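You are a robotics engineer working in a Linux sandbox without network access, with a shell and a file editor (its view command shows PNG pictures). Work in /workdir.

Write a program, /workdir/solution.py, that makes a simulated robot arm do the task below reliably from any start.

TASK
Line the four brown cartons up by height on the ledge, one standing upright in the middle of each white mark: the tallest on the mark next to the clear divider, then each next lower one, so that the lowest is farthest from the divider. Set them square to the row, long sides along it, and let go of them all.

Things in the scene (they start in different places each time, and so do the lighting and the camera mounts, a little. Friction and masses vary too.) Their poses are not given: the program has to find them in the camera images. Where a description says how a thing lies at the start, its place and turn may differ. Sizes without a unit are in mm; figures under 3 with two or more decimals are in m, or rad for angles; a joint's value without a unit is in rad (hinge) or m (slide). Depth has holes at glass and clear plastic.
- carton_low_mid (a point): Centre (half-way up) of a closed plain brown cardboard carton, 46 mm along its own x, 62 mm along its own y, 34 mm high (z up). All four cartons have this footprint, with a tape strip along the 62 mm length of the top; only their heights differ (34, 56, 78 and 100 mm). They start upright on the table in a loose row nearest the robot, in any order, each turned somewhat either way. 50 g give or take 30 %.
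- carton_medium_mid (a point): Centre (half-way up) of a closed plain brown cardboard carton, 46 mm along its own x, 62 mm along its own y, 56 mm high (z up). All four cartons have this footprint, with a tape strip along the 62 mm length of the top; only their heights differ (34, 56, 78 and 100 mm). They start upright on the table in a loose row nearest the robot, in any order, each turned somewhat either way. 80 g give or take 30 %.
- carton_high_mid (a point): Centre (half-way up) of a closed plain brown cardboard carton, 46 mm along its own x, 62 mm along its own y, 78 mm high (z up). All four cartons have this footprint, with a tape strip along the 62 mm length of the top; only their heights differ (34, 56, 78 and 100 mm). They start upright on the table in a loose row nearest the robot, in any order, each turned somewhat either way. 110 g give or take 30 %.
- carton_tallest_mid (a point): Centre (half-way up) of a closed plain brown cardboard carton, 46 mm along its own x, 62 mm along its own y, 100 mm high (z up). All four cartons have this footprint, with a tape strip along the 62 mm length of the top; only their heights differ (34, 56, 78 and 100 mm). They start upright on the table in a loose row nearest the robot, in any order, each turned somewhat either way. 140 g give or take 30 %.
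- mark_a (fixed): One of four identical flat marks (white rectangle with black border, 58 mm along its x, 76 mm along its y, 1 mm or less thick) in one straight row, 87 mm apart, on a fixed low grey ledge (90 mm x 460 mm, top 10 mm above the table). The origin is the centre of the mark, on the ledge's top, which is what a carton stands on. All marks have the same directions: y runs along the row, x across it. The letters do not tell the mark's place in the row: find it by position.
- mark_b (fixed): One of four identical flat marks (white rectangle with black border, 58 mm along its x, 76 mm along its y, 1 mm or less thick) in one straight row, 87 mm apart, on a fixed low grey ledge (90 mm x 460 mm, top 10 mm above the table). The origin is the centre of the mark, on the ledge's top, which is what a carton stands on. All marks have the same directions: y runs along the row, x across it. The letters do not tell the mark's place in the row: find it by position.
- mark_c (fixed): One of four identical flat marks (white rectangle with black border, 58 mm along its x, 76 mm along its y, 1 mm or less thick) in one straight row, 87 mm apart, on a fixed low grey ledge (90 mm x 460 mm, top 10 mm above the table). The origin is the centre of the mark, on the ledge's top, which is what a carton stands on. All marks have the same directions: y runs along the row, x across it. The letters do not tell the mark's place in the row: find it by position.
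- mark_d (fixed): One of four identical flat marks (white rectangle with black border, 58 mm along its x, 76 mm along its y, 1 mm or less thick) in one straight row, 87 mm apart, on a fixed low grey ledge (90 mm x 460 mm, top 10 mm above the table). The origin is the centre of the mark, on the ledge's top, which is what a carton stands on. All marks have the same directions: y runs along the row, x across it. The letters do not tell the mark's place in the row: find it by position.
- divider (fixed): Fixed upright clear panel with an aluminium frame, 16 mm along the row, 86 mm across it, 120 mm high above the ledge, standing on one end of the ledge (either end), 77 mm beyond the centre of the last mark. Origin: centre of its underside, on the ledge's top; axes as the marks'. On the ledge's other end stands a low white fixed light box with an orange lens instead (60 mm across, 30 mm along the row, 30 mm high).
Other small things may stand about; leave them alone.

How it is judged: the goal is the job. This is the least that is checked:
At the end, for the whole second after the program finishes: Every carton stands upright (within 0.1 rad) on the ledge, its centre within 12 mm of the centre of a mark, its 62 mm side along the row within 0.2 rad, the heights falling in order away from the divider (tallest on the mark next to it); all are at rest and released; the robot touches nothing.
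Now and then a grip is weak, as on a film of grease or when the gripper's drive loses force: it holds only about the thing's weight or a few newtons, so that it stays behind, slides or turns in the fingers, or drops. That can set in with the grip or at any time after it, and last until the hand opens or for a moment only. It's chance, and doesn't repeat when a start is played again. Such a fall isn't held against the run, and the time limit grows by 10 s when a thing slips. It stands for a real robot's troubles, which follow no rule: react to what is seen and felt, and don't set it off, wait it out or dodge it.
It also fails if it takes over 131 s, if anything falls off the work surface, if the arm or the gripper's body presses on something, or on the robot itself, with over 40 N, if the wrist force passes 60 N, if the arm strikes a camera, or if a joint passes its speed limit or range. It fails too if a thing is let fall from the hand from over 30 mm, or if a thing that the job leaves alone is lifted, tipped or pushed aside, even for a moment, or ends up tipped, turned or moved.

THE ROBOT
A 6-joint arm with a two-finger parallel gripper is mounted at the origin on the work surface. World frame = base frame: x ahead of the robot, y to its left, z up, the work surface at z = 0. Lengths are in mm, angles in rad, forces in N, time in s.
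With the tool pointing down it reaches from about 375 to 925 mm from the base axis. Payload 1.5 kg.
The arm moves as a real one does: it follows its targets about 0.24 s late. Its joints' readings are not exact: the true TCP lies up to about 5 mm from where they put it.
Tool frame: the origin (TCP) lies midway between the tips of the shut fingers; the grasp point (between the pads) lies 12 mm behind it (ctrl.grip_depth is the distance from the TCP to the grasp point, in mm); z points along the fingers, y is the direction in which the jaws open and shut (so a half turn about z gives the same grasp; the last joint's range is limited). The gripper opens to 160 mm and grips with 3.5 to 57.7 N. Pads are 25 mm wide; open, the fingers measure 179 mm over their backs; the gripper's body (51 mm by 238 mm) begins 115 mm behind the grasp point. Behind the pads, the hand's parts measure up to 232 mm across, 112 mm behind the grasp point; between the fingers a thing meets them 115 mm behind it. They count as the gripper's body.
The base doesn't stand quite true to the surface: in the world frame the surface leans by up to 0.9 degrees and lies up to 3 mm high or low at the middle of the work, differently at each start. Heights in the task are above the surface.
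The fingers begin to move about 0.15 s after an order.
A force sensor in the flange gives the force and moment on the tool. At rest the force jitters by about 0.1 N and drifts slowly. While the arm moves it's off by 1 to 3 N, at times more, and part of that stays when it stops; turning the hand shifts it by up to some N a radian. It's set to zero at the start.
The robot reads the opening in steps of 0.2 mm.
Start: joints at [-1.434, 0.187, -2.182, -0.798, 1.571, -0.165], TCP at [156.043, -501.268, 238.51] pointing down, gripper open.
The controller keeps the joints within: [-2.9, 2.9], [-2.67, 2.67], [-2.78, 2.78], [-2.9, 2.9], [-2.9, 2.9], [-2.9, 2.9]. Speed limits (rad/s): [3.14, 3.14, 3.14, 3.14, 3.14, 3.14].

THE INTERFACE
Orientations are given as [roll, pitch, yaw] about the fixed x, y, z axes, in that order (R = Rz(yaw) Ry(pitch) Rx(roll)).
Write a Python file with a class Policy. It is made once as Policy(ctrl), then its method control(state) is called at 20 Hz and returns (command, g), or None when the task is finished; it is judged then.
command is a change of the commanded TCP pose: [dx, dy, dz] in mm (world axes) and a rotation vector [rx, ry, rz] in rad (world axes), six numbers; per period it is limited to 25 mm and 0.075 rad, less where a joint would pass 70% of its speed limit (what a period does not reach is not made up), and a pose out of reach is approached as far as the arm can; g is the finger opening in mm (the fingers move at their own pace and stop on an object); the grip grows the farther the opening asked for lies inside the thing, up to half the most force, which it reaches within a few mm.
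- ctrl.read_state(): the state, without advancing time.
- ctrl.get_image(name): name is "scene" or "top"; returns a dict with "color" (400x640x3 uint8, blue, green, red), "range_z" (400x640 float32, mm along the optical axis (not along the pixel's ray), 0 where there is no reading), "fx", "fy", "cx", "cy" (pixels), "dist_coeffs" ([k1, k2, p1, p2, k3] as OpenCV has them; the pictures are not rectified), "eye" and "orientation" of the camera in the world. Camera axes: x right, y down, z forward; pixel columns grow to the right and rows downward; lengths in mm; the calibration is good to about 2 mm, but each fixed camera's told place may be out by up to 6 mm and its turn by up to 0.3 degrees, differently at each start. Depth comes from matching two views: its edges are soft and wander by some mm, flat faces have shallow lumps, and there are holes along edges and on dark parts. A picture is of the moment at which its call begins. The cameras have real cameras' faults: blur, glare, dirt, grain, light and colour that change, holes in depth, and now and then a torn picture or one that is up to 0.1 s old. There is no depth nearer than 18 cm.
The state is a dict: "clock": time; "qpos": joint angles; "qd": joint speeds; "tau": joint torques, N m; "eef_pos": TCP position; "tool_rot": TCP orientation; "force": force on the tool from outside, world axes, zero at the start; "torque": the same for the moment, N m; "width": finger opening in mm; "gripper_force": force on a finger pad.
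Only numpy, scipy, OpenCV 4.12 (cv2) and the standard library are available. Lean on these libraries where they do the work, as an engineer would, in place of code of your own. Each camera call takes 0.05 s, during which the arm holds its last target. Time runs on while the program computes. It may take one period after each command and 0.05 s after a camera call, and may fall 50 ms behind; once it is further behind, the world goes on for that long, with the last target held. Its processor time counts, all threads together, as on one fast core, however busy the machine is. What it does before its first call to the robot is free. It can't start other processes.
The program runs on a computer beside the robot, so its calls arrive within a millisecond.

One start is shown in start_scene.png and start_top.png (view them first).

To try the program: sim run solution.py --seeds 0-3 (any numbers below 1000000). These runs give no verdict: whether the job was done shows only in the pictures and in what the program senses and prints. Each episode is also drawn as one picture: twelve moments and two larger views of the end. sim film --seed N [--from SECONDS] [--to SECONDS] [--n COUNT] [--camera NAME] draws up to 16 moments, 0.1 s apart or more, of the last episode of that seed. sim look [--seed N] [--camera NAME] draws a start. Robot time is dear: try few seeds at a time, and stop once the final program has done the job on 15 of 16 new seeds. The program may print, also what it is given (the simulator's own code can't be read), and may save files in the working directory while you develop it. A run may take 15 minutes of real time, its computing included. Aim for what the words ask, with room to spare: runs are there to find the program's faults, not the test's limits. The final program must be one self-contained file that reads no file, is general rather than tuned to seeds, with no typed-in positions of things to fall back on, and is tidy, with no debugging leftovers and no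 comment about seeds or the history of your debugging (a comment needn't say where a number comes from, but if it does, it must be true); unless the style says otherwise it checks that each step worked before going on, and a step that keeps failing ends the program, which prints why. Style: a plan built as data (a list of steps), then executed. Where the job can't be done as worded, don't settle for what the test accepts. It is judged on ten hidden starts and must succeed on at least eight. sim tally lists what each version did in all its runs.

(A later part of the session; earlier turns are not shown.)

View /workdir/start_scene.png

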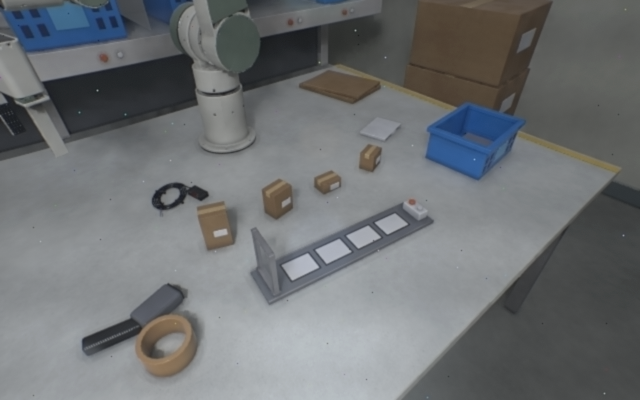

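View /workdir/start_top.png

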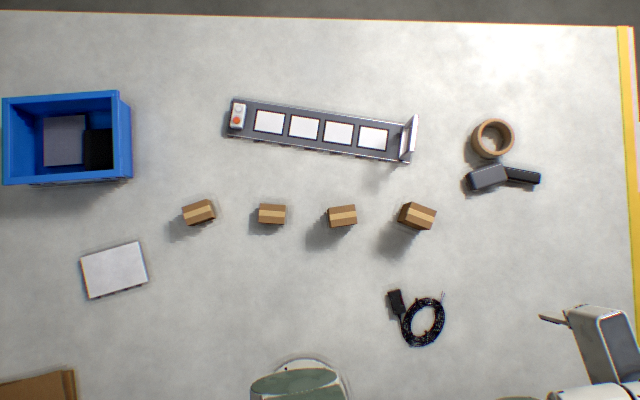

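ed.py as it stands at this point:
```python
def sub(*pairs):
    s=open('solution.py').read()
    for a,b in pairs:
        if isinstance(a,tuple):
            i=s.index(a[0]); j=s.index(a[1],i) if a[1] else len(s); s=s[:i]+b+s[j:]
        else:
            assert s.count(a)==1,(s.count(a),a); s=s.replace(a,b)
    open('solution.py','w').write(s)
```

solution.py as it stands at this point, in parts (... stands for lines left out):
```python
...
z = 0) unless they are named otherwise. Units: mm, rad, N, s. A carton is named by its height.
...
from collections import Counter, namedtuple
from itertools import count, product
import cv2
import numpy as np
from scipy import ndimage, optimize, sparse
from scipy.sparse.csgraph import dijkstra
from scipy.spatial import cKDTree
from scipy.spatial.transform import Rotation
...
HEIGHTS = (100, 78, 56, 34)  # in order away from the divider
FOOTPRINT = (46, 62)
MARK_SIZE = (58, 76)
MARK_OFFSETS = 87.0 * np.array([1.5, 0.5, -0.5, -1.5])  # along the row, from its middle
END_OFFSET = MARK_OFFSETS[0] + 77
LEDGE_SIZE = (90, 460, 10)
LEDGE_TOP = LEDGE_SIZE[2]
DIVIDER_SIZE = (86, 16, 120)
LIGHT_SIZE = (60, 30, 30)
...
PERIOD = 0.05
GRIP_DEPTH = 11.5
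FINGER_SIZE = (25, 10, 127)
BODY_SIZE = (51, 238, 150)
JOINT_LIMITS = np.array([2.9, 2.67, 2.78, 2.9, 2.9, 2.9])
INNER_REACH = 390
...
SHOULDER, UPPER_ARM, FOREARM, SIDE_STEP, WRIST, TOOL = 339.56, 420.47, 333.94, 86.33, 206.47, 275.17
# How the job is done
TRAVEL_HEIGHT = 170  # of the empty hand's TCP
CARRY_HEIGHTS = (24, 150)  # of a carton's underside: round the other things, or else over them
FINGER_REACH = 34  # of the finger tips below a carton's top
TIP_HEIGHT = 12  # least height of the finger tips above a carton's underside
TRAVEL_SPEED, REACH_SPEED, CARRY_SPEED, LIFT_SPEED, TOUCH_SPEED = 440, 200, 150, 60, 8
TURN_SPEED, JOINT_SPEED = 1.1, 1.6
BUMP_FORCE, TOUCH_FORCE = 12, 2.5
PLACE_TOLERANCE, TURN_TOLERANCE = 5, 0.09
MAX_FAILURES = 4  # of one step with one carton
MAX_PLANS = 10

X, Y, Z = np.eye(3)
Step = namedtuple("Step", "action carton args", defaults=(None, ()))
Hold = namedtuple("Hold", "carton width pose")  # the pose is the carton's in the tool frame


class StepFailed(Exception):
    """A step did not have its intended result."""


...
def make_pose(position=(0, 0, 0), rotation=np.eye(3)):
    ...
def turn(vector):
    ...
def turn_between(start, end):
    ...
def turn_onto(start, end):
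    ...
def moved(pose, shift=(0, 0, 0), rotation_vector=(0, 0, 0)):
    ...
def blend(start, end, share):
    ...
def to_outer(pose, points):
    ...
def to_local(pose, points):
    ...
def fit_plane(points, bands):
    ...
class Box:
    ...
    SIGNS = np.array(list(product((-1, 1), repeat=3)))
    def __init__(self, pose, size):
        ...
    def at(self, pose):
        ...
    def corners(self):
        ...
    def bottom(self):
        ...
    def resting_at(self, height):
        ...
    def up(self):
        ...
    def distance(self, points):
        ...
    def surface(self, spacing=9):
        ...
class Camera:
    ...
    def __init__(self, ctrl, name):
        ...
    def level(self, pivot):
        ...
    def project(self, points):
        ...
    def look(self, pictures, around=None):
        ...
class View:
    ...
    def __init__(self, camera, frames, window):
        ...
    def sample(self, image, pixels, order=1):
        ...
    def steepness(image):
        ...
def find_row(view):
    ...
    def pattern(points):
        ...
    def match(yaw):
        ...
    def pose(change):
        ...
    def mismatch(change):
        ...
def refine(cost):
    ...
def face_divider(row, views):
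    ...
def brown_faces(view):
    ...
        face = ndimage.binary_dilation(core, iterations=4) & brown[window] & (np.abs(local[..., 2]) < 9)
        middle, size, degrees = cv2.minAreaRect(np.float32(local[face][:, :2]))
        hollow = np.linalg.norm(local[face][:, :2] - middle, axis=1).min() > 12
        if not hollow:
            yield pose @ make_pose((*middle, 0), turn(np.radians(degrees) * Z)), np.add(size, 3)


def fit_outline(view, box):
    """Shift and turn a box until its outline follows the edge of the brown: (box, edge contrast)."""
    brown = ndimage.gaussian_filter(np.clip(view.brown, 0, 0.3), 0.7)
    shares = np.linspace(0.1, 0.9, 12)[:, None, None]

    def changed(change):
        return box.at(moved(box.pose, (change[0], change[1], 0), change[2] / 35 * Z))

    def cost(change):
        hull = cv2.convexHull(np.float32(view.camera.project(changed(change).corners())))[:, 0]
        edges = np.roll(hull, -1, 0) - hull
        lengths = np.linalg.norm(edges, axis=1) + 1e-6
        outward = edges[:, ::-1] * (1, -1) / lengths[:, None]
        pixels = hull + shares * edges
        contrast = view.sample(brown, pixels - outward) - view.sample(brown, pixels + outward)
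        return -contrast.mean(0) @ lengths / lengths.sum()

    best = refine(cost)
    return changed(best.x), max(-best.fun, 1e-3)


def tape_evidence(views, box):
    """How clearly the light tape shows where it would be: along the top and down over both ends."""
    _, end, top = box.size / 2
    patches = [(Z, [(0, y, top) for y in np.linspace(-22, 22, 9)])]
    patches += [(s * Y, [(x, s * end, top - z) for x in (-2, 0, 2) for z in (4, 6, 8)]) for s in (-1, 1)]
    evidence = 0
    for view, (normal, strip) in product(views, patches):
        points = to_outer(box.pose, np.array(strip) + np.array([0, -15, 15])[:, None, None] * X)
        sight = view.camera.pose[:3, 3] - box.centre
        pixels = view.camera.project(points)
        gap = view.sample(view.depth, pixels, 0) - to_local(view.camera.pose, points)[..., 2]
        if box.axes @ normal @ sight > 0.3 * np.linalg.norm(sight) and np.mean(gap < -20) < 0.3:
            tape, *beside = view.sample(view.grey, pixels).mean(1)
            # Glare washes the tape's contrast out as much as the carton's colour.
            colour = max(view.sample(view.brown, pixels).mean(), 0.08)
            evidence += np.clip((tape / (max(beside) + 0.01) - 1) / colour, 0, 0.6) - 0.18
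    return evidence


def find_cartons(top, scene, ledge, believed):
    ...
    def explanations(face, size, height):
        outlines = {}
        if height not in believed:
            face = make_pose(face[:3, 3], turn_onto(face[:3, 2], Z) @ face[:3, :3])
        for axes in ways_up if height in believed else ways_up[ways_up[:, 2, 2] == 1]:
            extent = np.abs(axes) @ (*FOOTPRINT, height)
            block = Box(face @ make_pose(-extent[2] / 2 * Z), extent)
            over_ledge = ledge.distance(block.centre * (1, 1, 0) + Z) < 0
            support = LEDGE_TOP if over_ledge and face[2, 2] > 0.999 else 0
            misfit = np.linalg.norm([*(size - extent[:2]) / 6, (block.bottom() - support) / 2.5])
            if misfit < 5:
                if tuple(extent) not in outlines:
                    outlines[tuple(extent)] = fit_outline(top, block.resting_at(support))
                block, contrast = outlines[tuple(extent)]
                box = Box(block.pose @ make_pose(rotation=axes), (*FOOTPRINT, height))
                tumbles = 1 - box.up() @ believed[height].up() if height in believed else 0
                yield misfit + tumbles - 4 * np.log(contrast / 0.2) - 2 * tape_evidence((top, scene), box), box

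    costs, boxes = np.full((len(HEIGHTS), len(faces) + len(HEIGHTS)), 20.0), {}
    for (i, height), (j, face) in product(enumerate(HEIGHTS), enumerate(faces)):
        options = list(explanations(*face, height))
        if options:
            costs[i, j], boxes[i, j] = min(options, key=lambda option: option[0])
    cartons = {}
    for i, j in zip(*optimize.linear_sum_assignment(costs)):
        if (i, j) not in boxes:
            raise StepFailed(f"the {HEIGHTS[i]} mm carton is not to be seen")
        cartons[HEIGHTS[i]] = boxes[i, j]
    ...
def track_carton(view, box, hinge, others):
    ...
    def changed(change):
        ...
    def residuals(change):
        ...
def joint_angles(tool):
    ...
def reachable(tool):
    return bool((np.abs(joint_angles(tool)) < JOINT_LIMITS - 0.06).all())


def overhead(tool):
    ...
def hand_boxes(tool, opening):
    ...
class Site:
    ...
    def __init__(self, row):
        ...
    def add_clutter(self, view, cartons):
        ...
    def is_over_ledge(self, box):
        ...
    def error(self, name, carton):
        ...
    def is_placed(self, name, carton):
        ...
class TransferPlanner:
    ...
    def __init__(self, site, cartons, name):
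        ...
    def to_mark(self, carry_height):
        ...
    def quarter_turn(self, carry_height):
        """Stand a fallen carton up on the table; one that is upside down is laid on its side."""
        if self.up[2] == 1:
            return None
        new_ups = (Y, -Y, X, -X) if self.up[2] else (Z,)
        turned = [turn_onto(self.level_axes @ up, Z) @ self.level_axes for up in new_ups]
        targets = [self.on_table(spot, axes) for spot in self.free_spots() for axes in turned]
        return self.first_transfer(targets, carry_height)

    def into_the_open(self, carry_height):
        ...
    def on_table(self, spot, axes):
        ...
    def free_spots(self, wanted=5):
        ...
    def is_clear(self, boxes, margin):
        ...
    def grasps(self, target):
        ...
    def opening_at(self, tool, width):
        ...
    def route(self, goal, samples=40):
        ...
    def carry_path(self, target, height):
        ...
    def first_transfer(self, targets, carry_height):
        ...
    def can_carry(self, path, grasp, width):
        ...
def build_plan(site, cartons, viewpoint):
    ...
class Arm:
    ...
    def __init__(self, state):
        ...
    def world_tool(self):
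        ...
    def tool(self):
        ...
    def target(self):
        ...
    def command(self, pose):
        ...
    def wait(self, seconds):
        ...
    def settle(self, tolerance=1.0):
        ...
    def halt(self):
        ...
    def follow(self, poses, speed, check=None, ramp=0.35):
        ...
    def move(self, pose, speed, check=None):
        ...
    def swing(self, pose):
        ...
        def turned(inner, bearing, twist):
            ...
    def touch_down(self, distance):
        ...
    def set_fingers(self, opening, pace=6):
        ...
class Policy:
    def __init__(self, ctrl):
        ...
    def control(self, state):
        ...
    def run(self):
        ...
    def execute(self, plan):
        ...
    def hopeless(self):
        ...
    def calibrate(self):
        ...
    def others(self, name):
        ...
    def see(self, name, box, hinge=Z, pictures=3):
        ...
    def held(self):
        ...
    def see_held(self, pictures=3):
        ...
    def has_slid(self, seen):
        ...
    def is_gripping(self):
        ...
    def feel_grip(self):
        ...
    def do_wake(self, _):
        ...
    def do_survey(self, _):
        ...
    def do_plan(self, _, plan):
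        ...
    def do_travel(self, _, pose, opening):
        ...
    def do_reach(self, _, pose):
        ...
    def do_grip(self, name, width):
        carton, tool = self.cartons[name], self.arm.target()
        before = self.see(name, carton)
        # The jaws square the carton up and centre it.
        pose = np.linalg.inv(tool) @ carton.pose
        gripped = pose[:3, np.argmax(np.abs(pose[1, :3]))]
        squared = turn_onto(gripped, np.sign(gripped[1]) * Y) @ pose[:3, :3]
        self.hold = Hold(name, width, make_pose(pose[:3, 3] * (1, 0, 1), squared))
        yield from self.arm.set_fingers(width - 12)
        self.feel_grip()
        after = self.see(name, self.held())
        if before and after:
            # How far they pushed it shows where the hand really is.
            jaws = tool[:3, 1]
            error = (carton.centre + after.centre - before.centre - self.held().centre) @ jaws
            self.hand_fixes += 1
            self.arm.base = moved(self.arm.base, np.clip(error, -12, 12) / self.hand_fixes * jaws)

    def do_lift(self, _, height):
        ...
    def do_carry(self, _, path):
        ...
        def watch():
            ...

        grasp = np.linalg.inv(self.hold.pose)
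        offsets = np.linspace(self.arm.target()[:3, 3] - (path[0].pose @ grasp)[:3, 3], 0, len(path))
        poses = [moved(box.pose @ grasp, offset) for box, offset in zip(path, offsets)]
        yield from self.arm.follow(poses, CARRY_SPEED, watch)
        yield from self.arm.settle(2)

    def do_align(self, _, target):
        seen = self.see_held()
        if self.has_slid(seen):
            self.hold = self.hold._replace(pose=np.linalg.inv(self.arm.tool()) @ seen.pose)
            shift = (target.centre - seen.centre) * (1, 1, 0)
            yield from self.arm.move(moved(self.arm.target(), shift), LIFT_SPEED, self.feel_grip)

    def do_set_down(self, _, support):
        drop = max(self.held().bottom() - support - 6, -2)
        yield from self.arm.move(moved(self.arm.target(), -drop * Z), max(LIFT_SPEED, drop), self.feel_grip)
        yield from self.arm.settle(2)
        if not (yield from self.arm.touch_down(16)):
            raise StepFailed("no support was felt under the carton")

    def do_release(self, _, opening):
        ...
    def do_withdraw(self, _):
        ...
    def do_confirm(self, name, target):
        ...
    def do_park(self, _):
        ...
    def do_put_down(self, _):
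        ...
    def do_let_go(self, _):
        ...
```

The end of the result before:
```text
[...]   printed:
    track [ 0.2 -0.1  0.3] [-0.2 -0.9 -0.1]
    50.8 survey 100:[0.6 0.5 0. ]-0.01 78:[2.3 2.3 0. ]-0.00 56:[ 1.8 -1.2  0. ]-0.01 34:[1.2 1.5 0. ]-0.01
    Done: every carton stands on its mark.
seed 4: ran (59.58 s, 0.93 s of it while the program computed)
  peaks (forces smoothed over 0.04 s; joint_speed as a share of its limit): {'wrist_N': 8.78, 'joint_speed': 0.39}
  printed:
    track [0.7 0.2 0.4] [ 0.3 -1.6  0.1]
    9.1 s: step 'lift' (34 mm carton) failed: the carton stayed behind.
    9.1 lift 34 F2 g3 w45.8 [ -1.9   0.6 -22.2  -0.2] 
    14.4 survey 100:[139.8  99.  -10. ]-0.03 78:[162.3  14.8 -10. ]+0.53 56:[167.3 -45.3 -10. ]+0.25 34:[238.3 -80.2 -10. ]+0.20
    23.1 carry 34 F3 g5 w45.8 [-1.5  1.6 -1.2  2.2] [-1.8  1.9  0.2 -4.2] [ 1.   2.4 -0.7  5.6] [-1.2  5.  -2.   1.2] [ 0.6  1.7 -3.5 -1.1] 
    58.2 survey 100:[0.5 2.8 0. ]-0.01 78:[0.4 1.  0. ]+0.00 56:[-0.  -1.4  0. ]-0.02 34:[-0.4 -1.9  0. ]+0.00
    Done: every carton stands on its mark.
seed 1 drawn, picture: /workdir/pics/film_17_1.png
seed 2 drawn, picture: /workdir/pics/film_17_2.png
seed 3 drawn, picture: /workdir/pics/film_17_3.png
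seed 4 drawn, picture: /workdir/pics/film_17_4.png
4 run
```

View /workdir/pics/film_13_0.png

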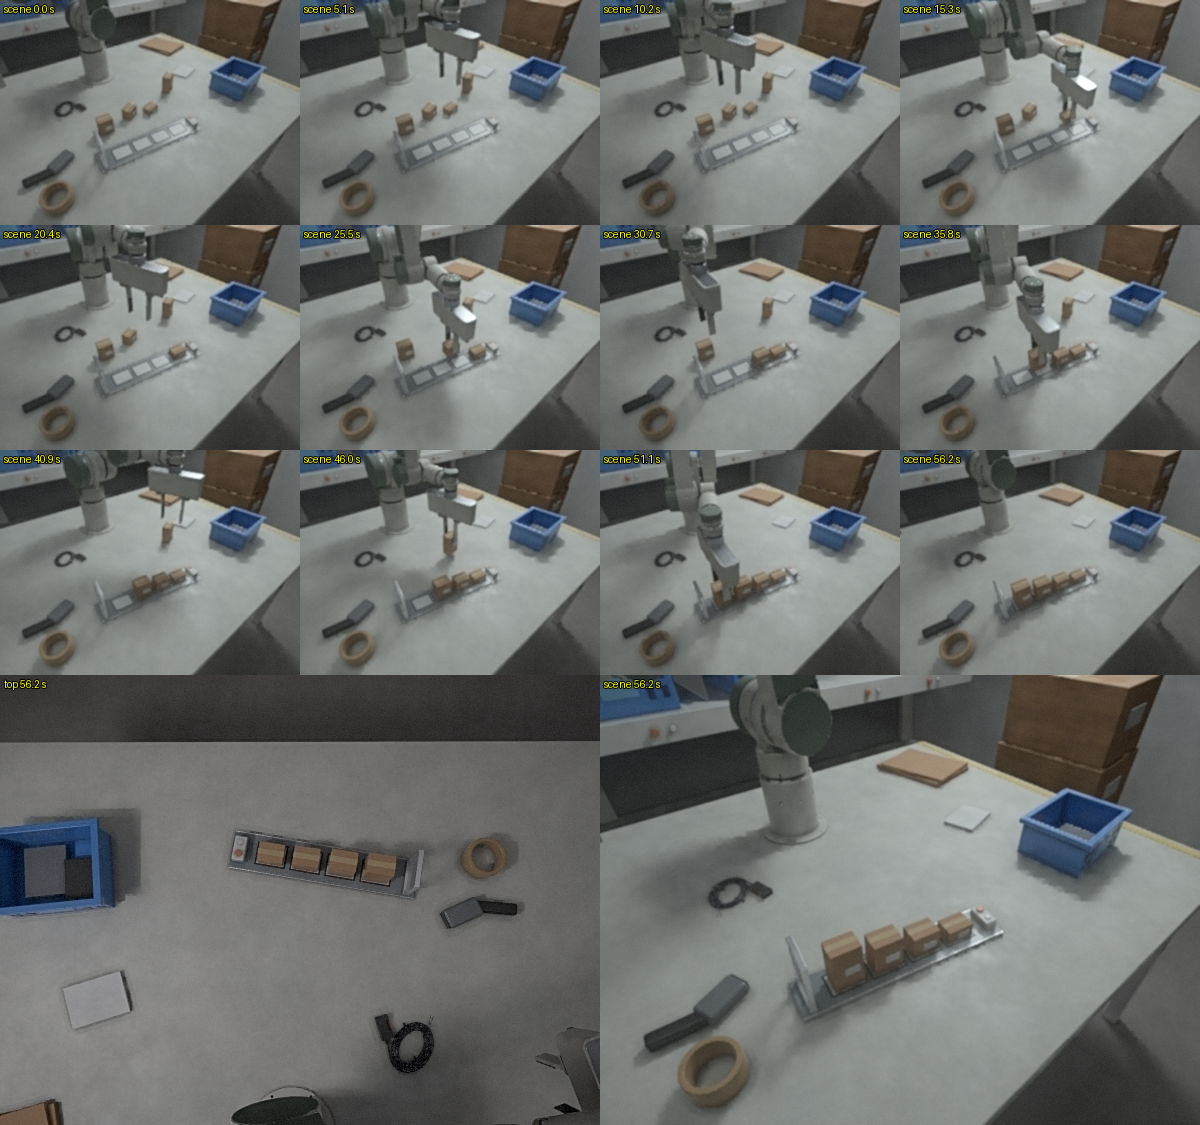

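```bash
cd /workdir; python3 - <<'E'
from ed import sub
sub(('''Hold = namedtuple("Hold", "carton width pose")  # the pose is the carton's in the tool frame''',
'''# A carton in the hand: its pose in the tool frame, and the scene camera's error where it was picked.
Hold = namedtuple("Hold", "carton width pose camera_error")'''),
("        self.hold = Hold(name, width, make_pose(pose[:3, 3] * (1, 0, 1), squared))",
"        camera_error = before.centre - carton.centre if before else np.zeros(3)\n        self.hold = Hold(name, width, make_pose(pose[:3, 3] * (1, 0, 1), squared), camera_error)"),
("(carton.centre + after.centre - before.centre - self.held().centre)","(after.centre - camera_error - self.held().centre)"),
(("    def do_align","    def do_set_down"),'''    def do_align(self, name, target):
        seen = self.see_held()
        if seen is None:
            return
        shift = target.centre - seen.centre
        if np.linalg.norm(target.centre - self.cartons[name].centre) < 40:
            shift += self.hold.camera_error
        if self.has_slid(seen):
            self.hold = self.hold._replace(pose=np.linalg.inv(self.arm.tool()) @ seen.pose)
        if np.linalg.norm(shift[:2]) > 2.5:
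            yield from self.arm.move(moved(self.arm.target(), np.clip(shift, -12, 12) * (0.8, 0.8, 0)),
                                     LIFT_SPEED, self.feel_grip)

'''),
("BUMP_FORCE, TOUCH_FORCE = 12, 2.5","BUMP_FORCE, TOUCH_FORCE = 12, 3"),
("PLACE_TOLERANCE, TURN_TOLERANCE = 5, 0.09","PLACE_TOLERANCE, TURN_TOLERANCE = 6, 0.09"),
)
E
cat > inj_tail.py <<'E'

_Q=Policy
MODE='drop'
class Policy(_Q):
    done=False
    def do_survey(s,_):
        if s.site is not None:
            import pickle
            d={'st':s.arm.state,'top':[s.ctrl.get_image('top') for _ in range(5)],'scene':[s.ctrl.get_image('scene') for _ in range(3)],'bel':{n:b.pose for n,b in s.cartons.items()}}
            pickle.dump(d,open(f"/workdir/data/i_{MODE}_{int(d['top'][0]['eye'][0])}_{int(s.arm.state['clock'])}.pkl",'wb'))
        yield from super().do_survey(_)
    def feel_grip(s):
        if MODE=='drop' and s.step.action=='carry' and s.hold.carton in(100,34) and not getattr(s,'d%d'%s.hold.carton,0):
            if abs(to_local(s.site.row,s.held().centre)[0])<78: setattr(s,'d%d'%s.hold.carton,1); s.arm.opening=49; s.t0=s.arm.state['clock']; print('INJECT',s.t0)
        if s.arm.opening==49 and s.arm.state['clock']>s.t0+.5: s.arm.opening=34
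        super().feel_grip()
    def do_plan(s,_,plan):
        if MODE!='drop' and not s.done:
            s.done=True; n=100 if MODE=='x' else 78; c=s.cartons[n]
            d=c.axes[:,0]*np.sign(c.axes[0,0]) if MODE=='x' else c.axes[:,1]*np.sign(c.axes[1,1])
            y=c.axes[:,0]*-np.sign(c.axes[0,0]); R=np.c_[np.cross(y,-Z),y,-Z]
            p=make_pose(c.centre*(1,1,0)+(n-10)*Z-58*d,R)
            yield from s.do_travel(0,overhead(p),0); yield from s.do_reach(0,p)
            yield from s.arm.move(moved(p,80*d),150); yield from s.do_withdraw(0); yield from s.do_park(0)
            print('TOPPLED',s.arm.state['clock']); yield from s.execute([Step('survey')])
        yield from super().do_plan(_,plan)
        print('plan',[(p.carton,p.args[0].centre,p.args[0].up()) for p in plan if p.action=='confirm'])
E
cat solution.py dev_tail.py inj_tail.py > inj.py; sim run inj.py --seeds 5; sed -i "s/^MODE=.*/MODE='x'/" inj.py; sim run inj.py --seeds 3
```

```text
seed 5: ran (76.19 s, 1.09 s of it while the program computed)
  peaks (forces smoothed over 0.04 s; joint_speed as a share of its limit): {'wrist_N': 8.47, 'joint_speed': 0.44}
  printed:
    plan [(34, array([655.3, 167. ,  27. ]), array([0., 0., 1.])), (56, array([648.2,  80.2,  38. ]), array([0., 0., 1.])), (78, array([641.1,  -6.5,  49. ]), array([0., 0., 1.])), (100, array([634. , -93.2,  60. ]), array([0., 0., 1.]))]
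    track [ 0.3 -0.2  0.3] [-0.4 -0.9 -0. ]
    INJECT 11.0167
    12.0 carry 34 F3 g0 w47.2 [ 9.3 -0.7  1.8 -8.3] [10.4 -2.8  1.3 -8.5] [ 9.1 -3.4  0.7 -8.2] [  8.5  -1.3   1.  -17.5] [  2.9 -11.4  -1.5  -2.5] [10.2 -2.2  0.4 -1.9] [  8.9  -5.9  -0.  -23.4] 
    INJECT 45.5167
    46.4 carry 100 F3 g0 w48.9 [ 3.7 -0.6  0.8  0.6] [ 2.4  2.   0.8 -1.9] [ 0.4  3.1  2.8 -5.5] [ 3.1  3.  -0.1  0.8] [ 2.6  2.4 -1.5 -0.8] [ 2.4  2.9  1.6 -0.6] [ 1.8  3.5 -0.6 -1.2] [ 3.2  5.3  0.1 -2.9] [ 4.2  4.   0.1 -4.3] 
    52.9 survey 100:[ 5.4 -0.3  0. ]+0.01 78:[-1.2 -2.6  0. ]-0.09 56:[-1.2 -1.   0. ]-0.03 34:[-3.9  0.4  0. ]-0.10
    plan [(34, array([655.3, 167. ,  27. ]), array([0., 0., 1.])), (78, array([641.1,  -6.5,  49. ]), array([0., 0., 1.]))]
    74.8 survey 100:[ 5.4 -0.3 -0. ]+0.02 78:[0.  1.3 0. ]+0.08 56:[-1.2 -1.2  0. ]-0.03 34:[0.6 0.4 0. ]+0.00
    plan []
    Done: every carton stands on its mark.
seed 5 drawn, picture: /workdir/pics/film_18_5.png
1 run
seed 3: ran (76.4 s, 0.95 s of it while the program computed)
  peaks (forces smoothed over 0.04 s; joint_speed as a share of its limit): {'wrist_N': 9.29, 'joint_speed': 0.5}
  printed:
    /workdir/inj.py:985: RuntimeWarning: invalid value encountered in scalar divide
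      print(f"{s.arm.state['clock']:.1f} survey",*[f"{n}:{to_local(s.site.goals[n],c.centre)}{np.arctan((lambda v:v[1]/v[0])(c.axes[:,0]@s.site.row[:3,:3])):+.2f}{'' if c.up()[2]==1 else c.up()}" for n,c in s.cartons.items()])
    TOPPLED 9.1833
    10.4 survey 100:[-104.  -156.8  -37. ]+nan[-1. -0. -0.] 78:[-184.1   84.8  -10. ]+0.14 56:[-197.8 -161.7  -10. ]+0.22 34:[-162.4  410.3  -10. ]-0.33
    plan [(100, array([ 428.3, -360.8,   50. ]), array([0., 0., 1.])), (100, array([611.2,  95.4,  60. ]), array([0., 0., 1.])), (78, array([613.7,   8.4,  49. ]), array([0., 0., 1.])), (56, array([616.2, -78.6,  38. ]), array([0., 0., 1.])), (34, array([ 618.7, -165.5,   27. ]), array([0., 0., 1.]))]
    track [ 0.1 -0.2  0.2] [-0.6 -0.4  0.1]
    75.0 survey 100:[ 0.7 -0.1  0. ]-0.01 78:[-0.   2.3  0. ]-0.00 56:[ 1.9 -1.2  0. ]-0.01 34:[ 1.2 -1.3  0. ]-0.01
    plan []
    Done: every carton stands on its mark.
seed 3 drawn, picture: /workdir/pics/film_19_3.png
1 run
```

View /workdir/pics/film_18_5.png

View /workdir/pics/film_19_3.png

```bash
cd /workdir; ls data; cat > off2.py <<'E'
import pickle,sys,glob,time,numpy as np,cv2,solution as S
np.set_printoptions(precision=1,suppress=True,linewidth=200)
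class C:
    def __init__(s,d): s.d=d;s.i=0
    def read_state(s): return s.d['st']
    def get_image(s,n): s.i+=1; return s.d[n][s.i%len(s.d[n])]
D=[pickle.load(open(f'data/s{i}.pkl','rb')) for i in range(8)]
ims=[]
for f in sorted(glob.glob('data/i_*'))if len(sys.argv)<2 else sys.argv[1:]:
    d=pickle.load(open(f,'rb')); d0=[x for x in D if np.allclose(x['top'][0]['eye'],d['top'][0]['eye'])][0]
    p=S.Policy(C(d0)); p.calibrate(); p.ctrl.d=d
    top,sc=p.top.look(5),p.scene.look(3)
    c=S.find_cartons(top,sc,p.site.ledge,{n:b.at(d['bel'][n]) for n,b in p.cartons.items()})
    print(f,*[f"{n}:{S.to_local(p.site.goals[n],b.centre)}{p.site.error(n,b)[1]:.2f}{b.up()} t{S.tape_evidence((top,sc),b):.1f}" for n,b in c.items()])
    raw=cv2.resize(np.median([x['color'] for x in d['top']],0).astype('u1'),None,fx=4,fy=4,interpolation=2)
    br=cv2.resize(cv2.applyColorMap(np.clip(top.brown*400+40,0,255).astype('u1'),cv2.COLORMAP_TURBO),None,fx=4,fy=4,interpolation=0)
    u,v=(p.top.project(p.site.row[:3,3])*4).astype(int)
    for b in c.values(): cv2.polylines(raw,[cv2.convexHull(np.int32((p.top.project(b.corners())*4+1.5)*16))],True,(0,255,0),1,cv2.LINE_AA,4)
    ims.append(np.hstack([i[v-110:v+290,u-420:u+420] for i in(raw,br)]))
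cv2.imwrite('pics/d.png',np.vstack(ims))
E
python3 off2.py
```

View /workdir/pics/d.png

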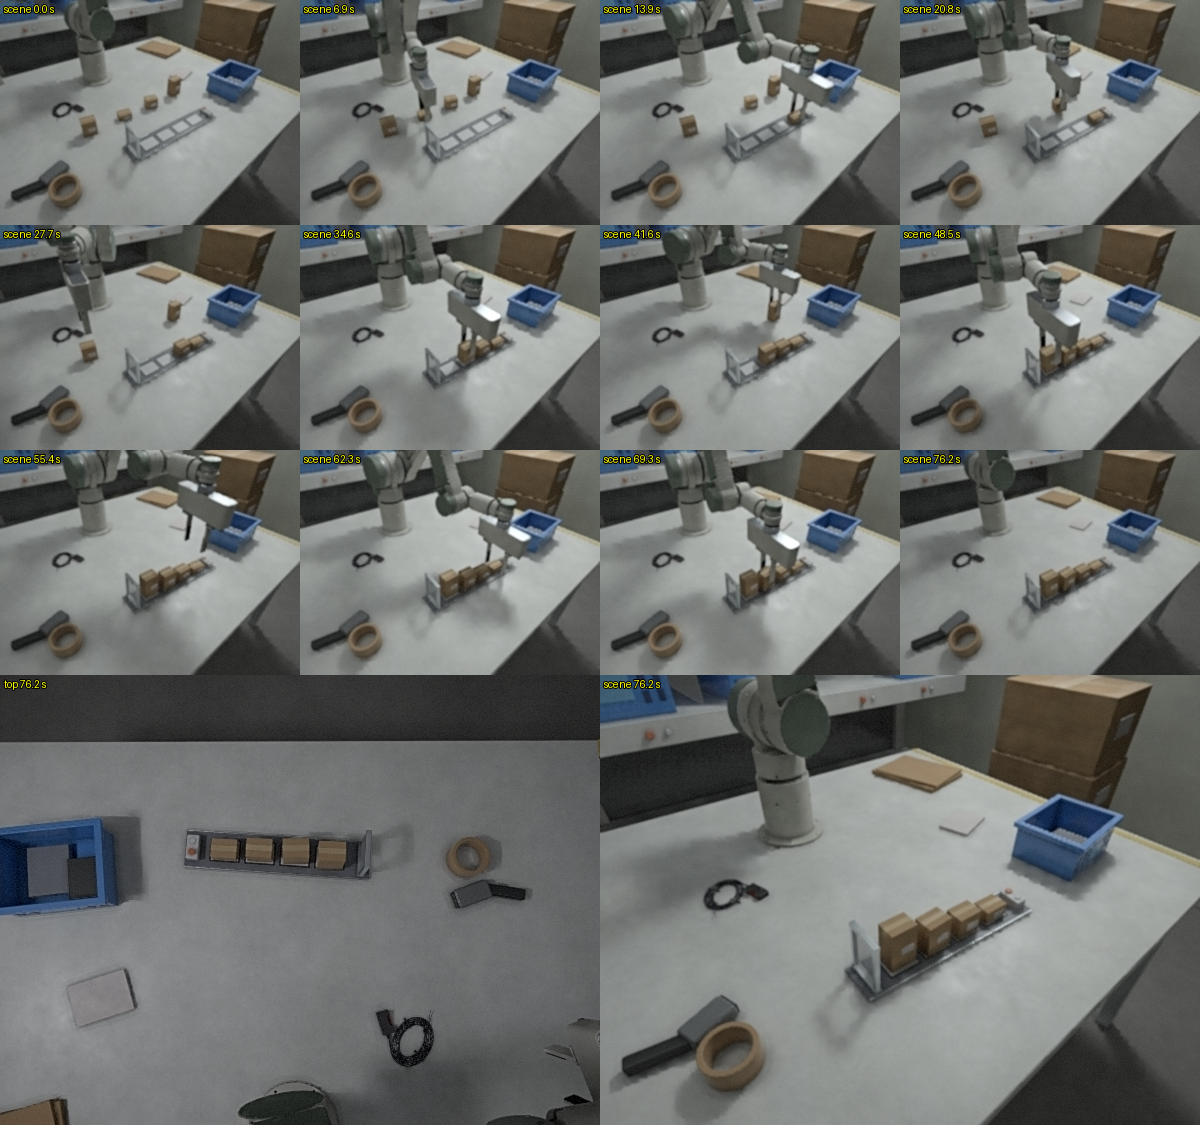

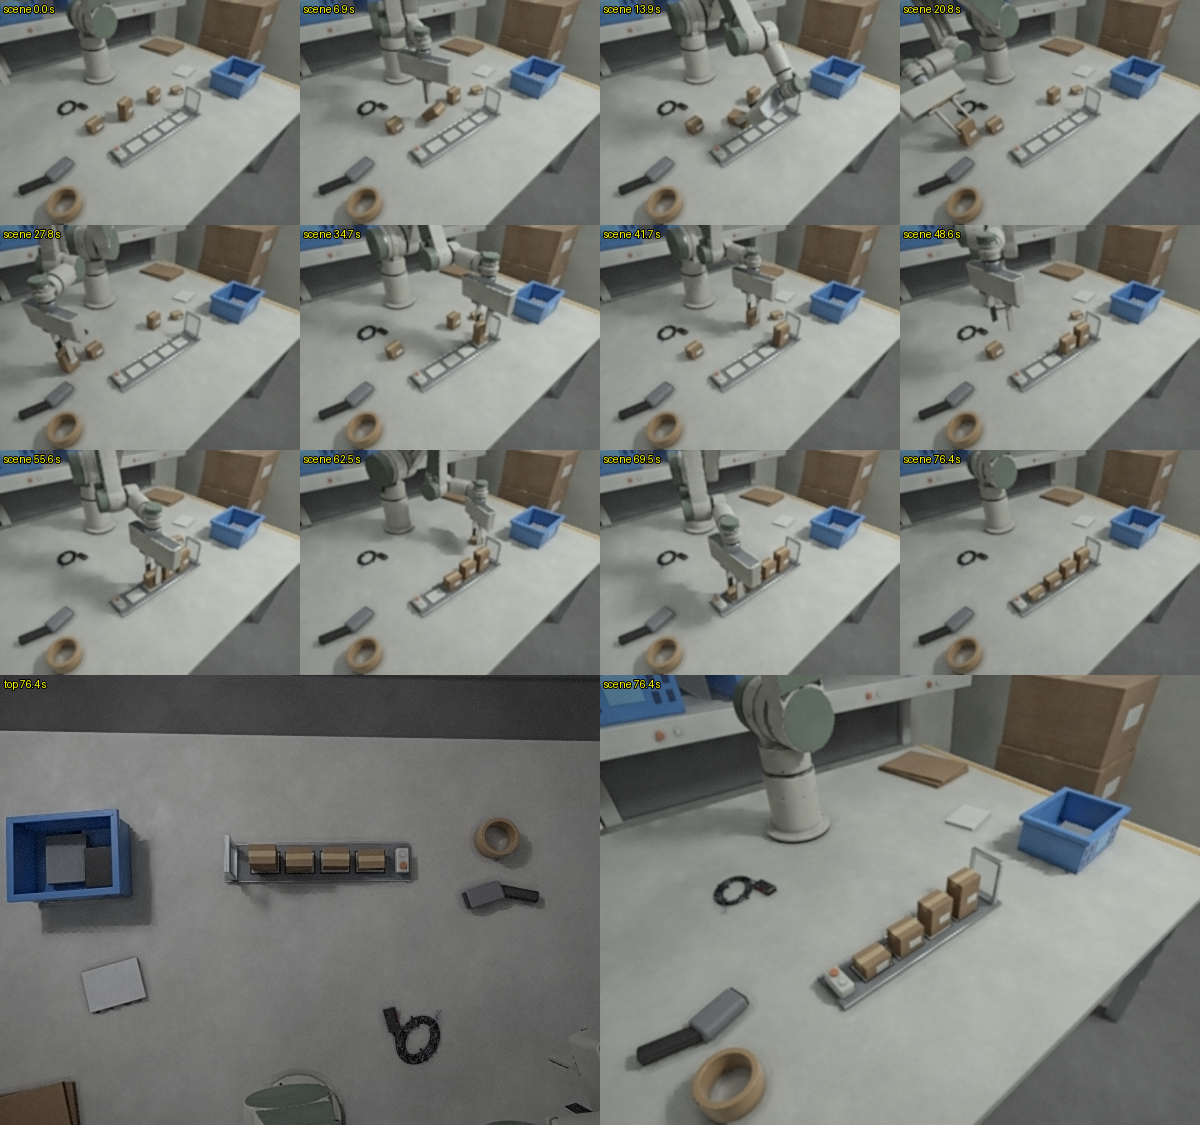

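```text
i_drop_370_51.pkl
i_drop_370_73.pkl
i_x_366_73.pkl
i_x_366_9.pkl
probe.pkl
s0.pkl
s1.pkl
s2.pkl
s3.pkl
s4.pkl
s5.pkl
s6.pkl
s7.pkl
data/i_drop_370_51.pkl 100:[ 5.4 -0.2  0. ]0.01[0. 0. 1.] t0.7 78:[-1.3 -2.6  0. ]0.09[0. 0. 1.] t0.7 56:[-1.3 -1.   0. ]0.03[0. 0. 1.] t0.7 34:[-3.9  0.4  0. ]0.10[0. 0. 1.] t0.8
data/i_drop_370_73.pkl 100:[ 5.4 -0.3  0. ]0.01[0. 0. 1.] t0.7 78:[0.  1.3 0. ]0.08[0. 0. 1.] t0.7 56:[-1.3 -1.2  0. ]0.03[0. 0. 1.] t1.1 34:[0.6 0.5 0. ]0.00[0. 0. 1.] t0.8
data/i_x_366_73.pkl 100:[0.7 0.  0. ]0.01[0. 0. 1.] t1.3 78:[-0.   2.4  0. ]0.00[0. 0. 1.] t1.3 56:[ 2.  -1.2  0. ]0.01[0. 0. 1.] t0.9 34:[ 1.2 -1.4  0. ]0.01[0. 0. 1.] t1.3
data/i_x_366_9.pkl 100:[-104.  -156.7  -37. ]1.60[1. 0. 0.] t0.7 78:[-184.    84.8  -10. ]0.14[0. 0. 1.] t1.3 56:[-197.8 -161.7  -10. ]0.22[0. 0. 1.] t1.3 34:[-162.4  410.3  -10. ]0.33[0. 0. 1.] t0.7
```

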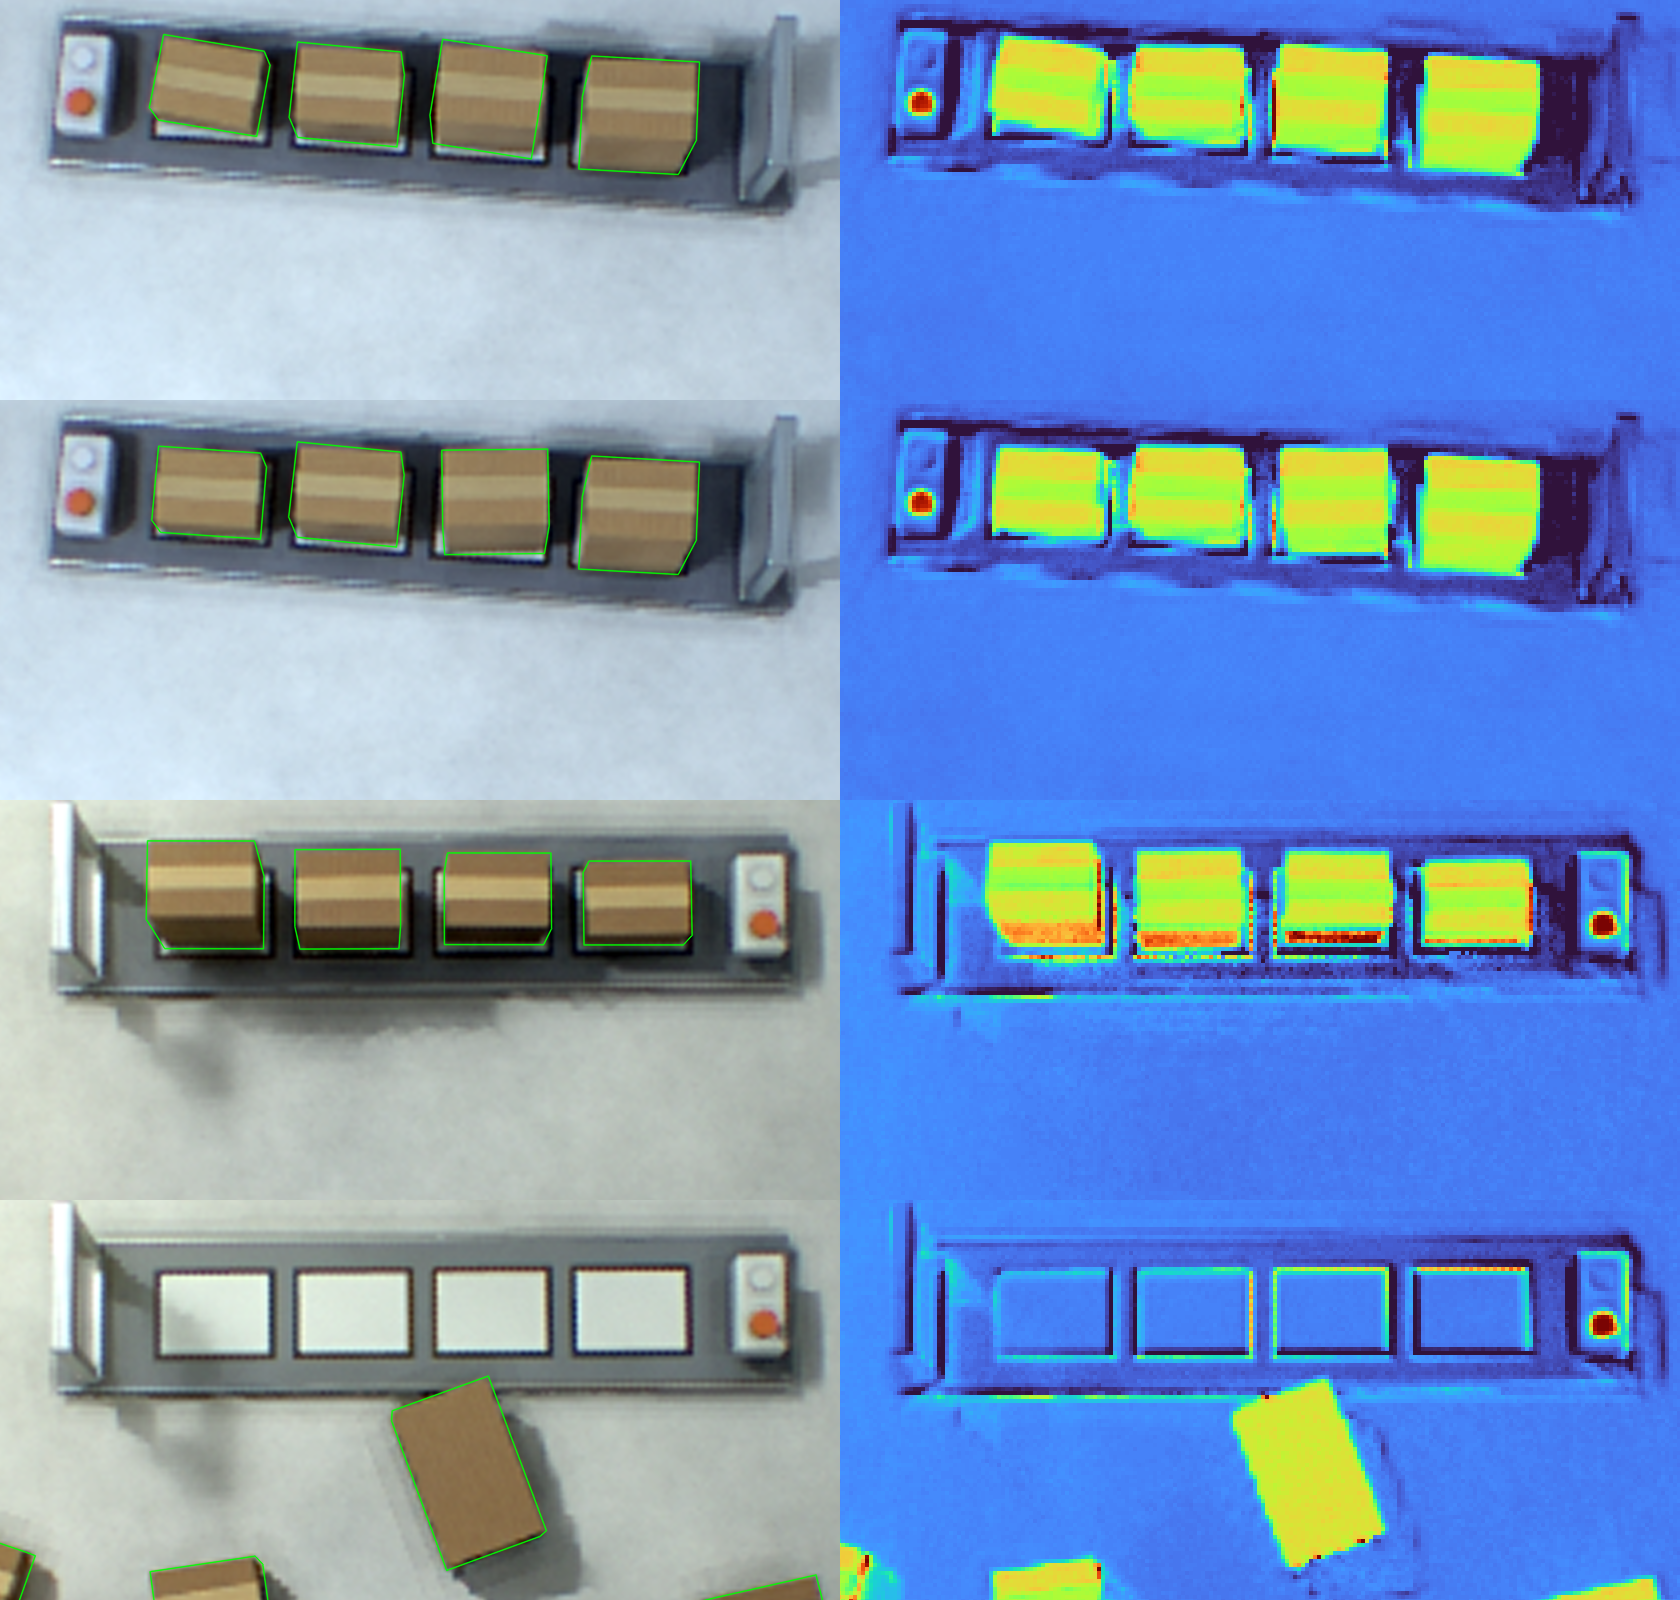

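```bash
cd /workdir; python3 - <<'E'
from ed import sub
sub((("def fit_outline","def tape_evidence"),'''def fit_outline(view, box, taped=False):
    """Shift and turn a box until it follows the edges of the brown and of the tape: (box, contrast)."""
    # Dark pixels count less: the marks' black borders have coloured fringes.
    brown = ndimage.gaussian_filter(np.clip(view.brown, 0, 0.3) * np.minimum(view.grey / 0.15, 1), 0.7)
    grey = ndimage.gaussian_filter(np.log(view.grey + 0.05), 0.7)
    shares = np.linspace(0.1, 0.9, 12)[:, None, None]
    tape_lines = np.stack(np.meshgrid([-10, -5, 5, 10], np.linspace(-27, 27, 20), box.size[2] / 2), -1)[:, :, 0]

    def changed(change):
        return box.at(moved(box.pose, (change[0], change[1], 0), change[2] / 35 * Z))

    def cost(change):
        trial = changed(change)
        hull = cv2.convexHull(np.float32(view.camera.project(trial.corners())))[:, 0]
        edges = np.roll(hull, -1, 0) - hull
        lengths = np.linalg.norm(edges, axis=1) + 1e-6
        outward = edges[:, ::-1] * (1, -1) / lengths[:, None]
        pixels = hull + shares * edges
        steps = view.sample(brown, pixels - outward) - view.sample(brown, pixels + outward)
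        contrast = steps.mean(0) @ lengths / lengths.sum()
        if taped:
            lines = view.sample(grey, view.camera.project(to_outer(trial.pose, tape_lines)))
            contrast += lines.mean(0) @ (-0.5, 0.5, 0.5, -0.5)
        return -contrast

    best = refine(cost)
    return changed(best.x), max(-best.fun, 1e-3)


'''),
("        cartons[HEIGHTS[i]] = boxes[i, j]","        cartons[HEIGHTS[i]] = fit_outline(top, boxes[i, j], taped=boxes[i, j].up()[2] == 1)[0]"),
("    return bool((np.abs(joint_angles(tool)) < JOINT_LIMITS - 0.06).all())",
'''    """Whether a pose is within the joints' range and keeps the forearm's end above the things."""
    q = joint_angles(tool)
    forearm_end = SHOULDER + UPPER_ARM * np.cos(q[1]) + FOREARM * np.cos(q[1] - q[2])
    return (np.abs(q) < JOINT_LIMITS - 0.06).all() and forearm_end > TRAVEL_HEIGHT + 30'''),
("        targets = [self.on_table(spot, axes) for spot in self.free_spots() for axes in turned]",
"        targets = [self.on_table(spot, turn(yaw * Z) @ axes)\n                   for spot, yaw, axes in product(self.free_spots(), (0, 0.8, -0.8, 1.6, -1.6), turned)]"),
)
E
python3 off2.py
cat > rec_tail.py <<'E'

_Q=Policy
class Policy(_Q):
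    rec=[]
    def see(s,name,box,hinge=Z,pictures=3):
        import pickle
        v=s.scene.look(pictures,box); r=track_carton(v,box,hinge,s.others(name)+s.site.fittings)
        s.notes.append(np.r_[r.centre-box.centre,100*turn_between(box.pose,r.pose)@hinge] if r else None)
        if pictures==3:
            s.rec.append(dict(step=s.step.action,name=name,pose=box.pose,hinge=hinge,tool=s.arm.tool(),w=s.arm.state['width'],cam=s.scene.pose,others=[(b.pose,b.size) for b in s.others(name)+s.site.fittings],v={k:x for k,x in vars(v).items() if k!='camera'}))
            if s.step.action=='confirm': pickle.dump(s.rec,open(f'/workdir/data/rec{int(s.top.world_pose[0,3])}.pkl','wb'))
        return r
E
cat solution.py dev_tail.py rec_tail.py | sed 's/^VERB=False/VERB=True/' > dev.py; sim run dev.py --seeds 5 | grep -vE "travel|withdraw|reach|release"
```

```text
data/i_drop_370_51.pkl 100:[ 6.  -0.2  0. ]0.02[0. 0. 1.] t0.7 78:[-0.9 -1.2  0. ]0.03[0. 0. 1.] t0.8 56:[-0.4 -0.   0. ]0.00[0. 0. 1.] t0.8 34:[-2.6  1.   0. ]0.11[0. 0. 1.] t0.8
data/i_drop_370_73.pkl 100:[ 6.  -0.2  0. ]0.02[0. 0. 1.] t0.7 78:[-0.4  1.4  0. ]0.09[0. 0. 1.] t0.7 56:[-0.4 -0.1  0. ]0.00[0. 0. 1.] t1.1 34:[1.5 0.5 0. ]0.01[0. 0. 1.] t0.8
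data/i_x_366_73.pkl 100:[2.2 0.  0. ]0.01[0. 0. 1.] t1.3 78:[-0.3  1.3  0. ]0.01[0. 0. 1.] t1.3 56:[ 3.1 -1.   0. ]0.01[0. 0. 1.] t1.0 34:[ 1.9 -1.3  0. ]0.01[0. 0. 1.] t1.3
data/i_x_366_9.pkl 100:[-103.9 -156.7  -37. ]1.60[-1. -0. -0.] t0.8 78:[-183.5   84.8  -10. ]0.15[0. 0. 1.] t1.3 56:[-197.4 -161.2  -10. ]0.20[0. 0. 1.] t1.3 34:[-161.9  410.1  -10. ]0.33[0. 0. 1.] t0.7
seed 5: ran (63.58 s, 1.23 s of it while the program computed)
  peaks (forces smoothed over 0.04 s; joint_speed as a share of its limit): {'wrist_N': 8.61, 'joint_speed': 0.43}
  printed:
    1.9 wake None F1 g0 w160.0 
    3.3 survey None F1 g0 w160.0 
    3.4 plan None F1 g0 w160.0 
    7.4 grip 34 F2 g0 w45.8 [  3.5   0.7   0.4 -14.3] [-2.2 -0.1  1.  -4.1] [-4.9  1.5  0. ]
    track [ 0.3 -0.2  0.3] [-0.4 -0.9 -0. ]
    8.4 s: step 'lift' (34 mm carton) failed: the carton stayed behind.
    8.4 lift 34 F2 g0 w35.4 [ -1.5  -0.3 -21.4   5.5] 
    8.8 put_down None F2 g0 w34.0 
    9.5 let_go None F2 g0 w69.9 
    12.1 park None F3 g0 w69.9 
    13.0 survey None F1 g0 w69.9 
    13.0 survey 100:[ 231.7 -328.3  -10. ]+0.07 78:[202.9 255.9 -10. ]-0.18 56:[207.5  16.3 -10. ]-0.27 34:[212.7 256.5 -10. ]-0.20
    13.1 plan None F1 g0 w69.9 
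    17.1 grip 34 F2 g0 w45.8 [-1.1  0.3  0.8  0.1] [ 2.3 -0.1  1.  -3.8] [ 1.6 -0.5  0. ]
    18.1 lift 34 F2 g29 w45.8 [  0.4   2.1   5.8 -15.8] 
    21.6 carry 34 F3 g29 w45.8 [  1.    2.9   6.1 -21.4] [ 1.4 -0.2 -0.9 -4.5] [  0.2   0.3   2.4 -11.6] [ 0.3  1.1 -0.1 -9.1] [-1.2 -2.3 -2.4  0.3] [-0.3 -0.5 -1.3 -1.2] [ -0.6  -2.    0.  -23.5] 
    21.6 align 34 F0 g99 w45.8 [ 0.6  0.4 -0.2 -5.1] 
    23.2 set_down 34 F7 g29 w45.8 
    25.0 confirm 34 F1 g0 w86.0 [-1.  -0.6  1.4  3.6] 
    28.3 grip 56 F2 g0 w45.8 [ 0.6  0.5 -2.  -6.2] [-0.2  0.4 -0.2  0.6] [-0.2  0.1  0. ]
    29.3 lift 56 F3 g29 w45.8 [ 0.3  1.9 -1.  -4.1] 
    31.8 carry 56 F2 g29 w45.8 [-1.4  3.   0.3 -5.6] [-0.4  0.  -0.2 -6.8] [ 0.1 -0.8  0.5 -4.5] [-0.3 -1.1 -2.   6. ] 
    31.8 align 56 F0 g99 w45.8 [ 0.8  1.2 -0.1 -3.7] 
    33.4 set_down 56 F6 g29 w45.8 
    35.3 confirm 56 F1 g0 w86.0 [-0.1  1.3  1.9 10. ] 
    38.9 grip 78 F2 g0 w45.8 [ 3.1 -0.3  0.1 -3.3] [ 3.3 -0.1  0.   0.4] [ 0. -0.  0.]
    39.9 lift 78 F2 g29 w45.8 [ 2.2  0.9 -1.2  8. ] 
    43.2 carry 78 F3 g29 w45.8 [3.1 1.7 1.  1.2] [ 1.1  0.3 -0.6  3.6] [ 0.6 -0.9 -0.8 -6.5] [ 1.9 -2.   1.8 -3.6] [ 1.1 -4.1 -0.2  0.1] [ 0.3 -3.5 -1.3 -0.2] 
    43.8 align 78 F2 g29 w45.8 [-1.1 -4.  -0.8  0.3] 
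    45.2 set_down 78 F6 g29 w45.8 
    47.0 confirm 78 F1 g0 w86.0 [ 1.5 -0.6  0.   0.1] 
    50.3 grip 100 F1 g0 w45.8 [-1.1  1.9  0.6  1.7] [-0.5  1.9  0.8  4.1] [ 0.1 -0.   0. ]
    51.3 lift 100 F3 g29 w45.8 [-1.1  1.3  2.8 -0.7] 
    55.5 carry 100 F3 g29 w45.8 [-0.7  1.7  1.6 -7. ] [-2.7  4.  -0.5 -0.2] [-2.2  3.   0.5 -6.8] [-0.8  2.6 -0.3  0.7] [-1.   3.7 -2.5  6.3] [0.4 3.8 1.6 1.2] [-0.   4.  -1.1  1.3] [ 0.8  5.7 -0.  -2.6] [ 2.5  4.8 -0.3 -0.2] 
    56.1 align 100 F3 g29 w45.8 [ 0.5  6.3  0.5 -0.2] 
    57.6 set_down 100 F4 g29 w45.8 
    59.3 confirm 100 F1 g0 w86.0 [ 2.6  0.1 -0.1  4.2] 
    61.3 park None F3 g0 w86.0 
    62.2 survey None F1 g0 w86.0 
    62.2 survey 100:[-1.3 -0.1  0. ]+0.02 78:[-1.9 -1.3  0. ]-0.03 56:[-0.6 -1.9  0. ]-0.02 34:[-0.6  0.6  0. ]+0.00
    62.3 plan None F0 g0 w86.0 
    Done: every carton stands on its mark.
seed 5 drawn, picture: /workdir/pics/film_20_5.png
1 run
```

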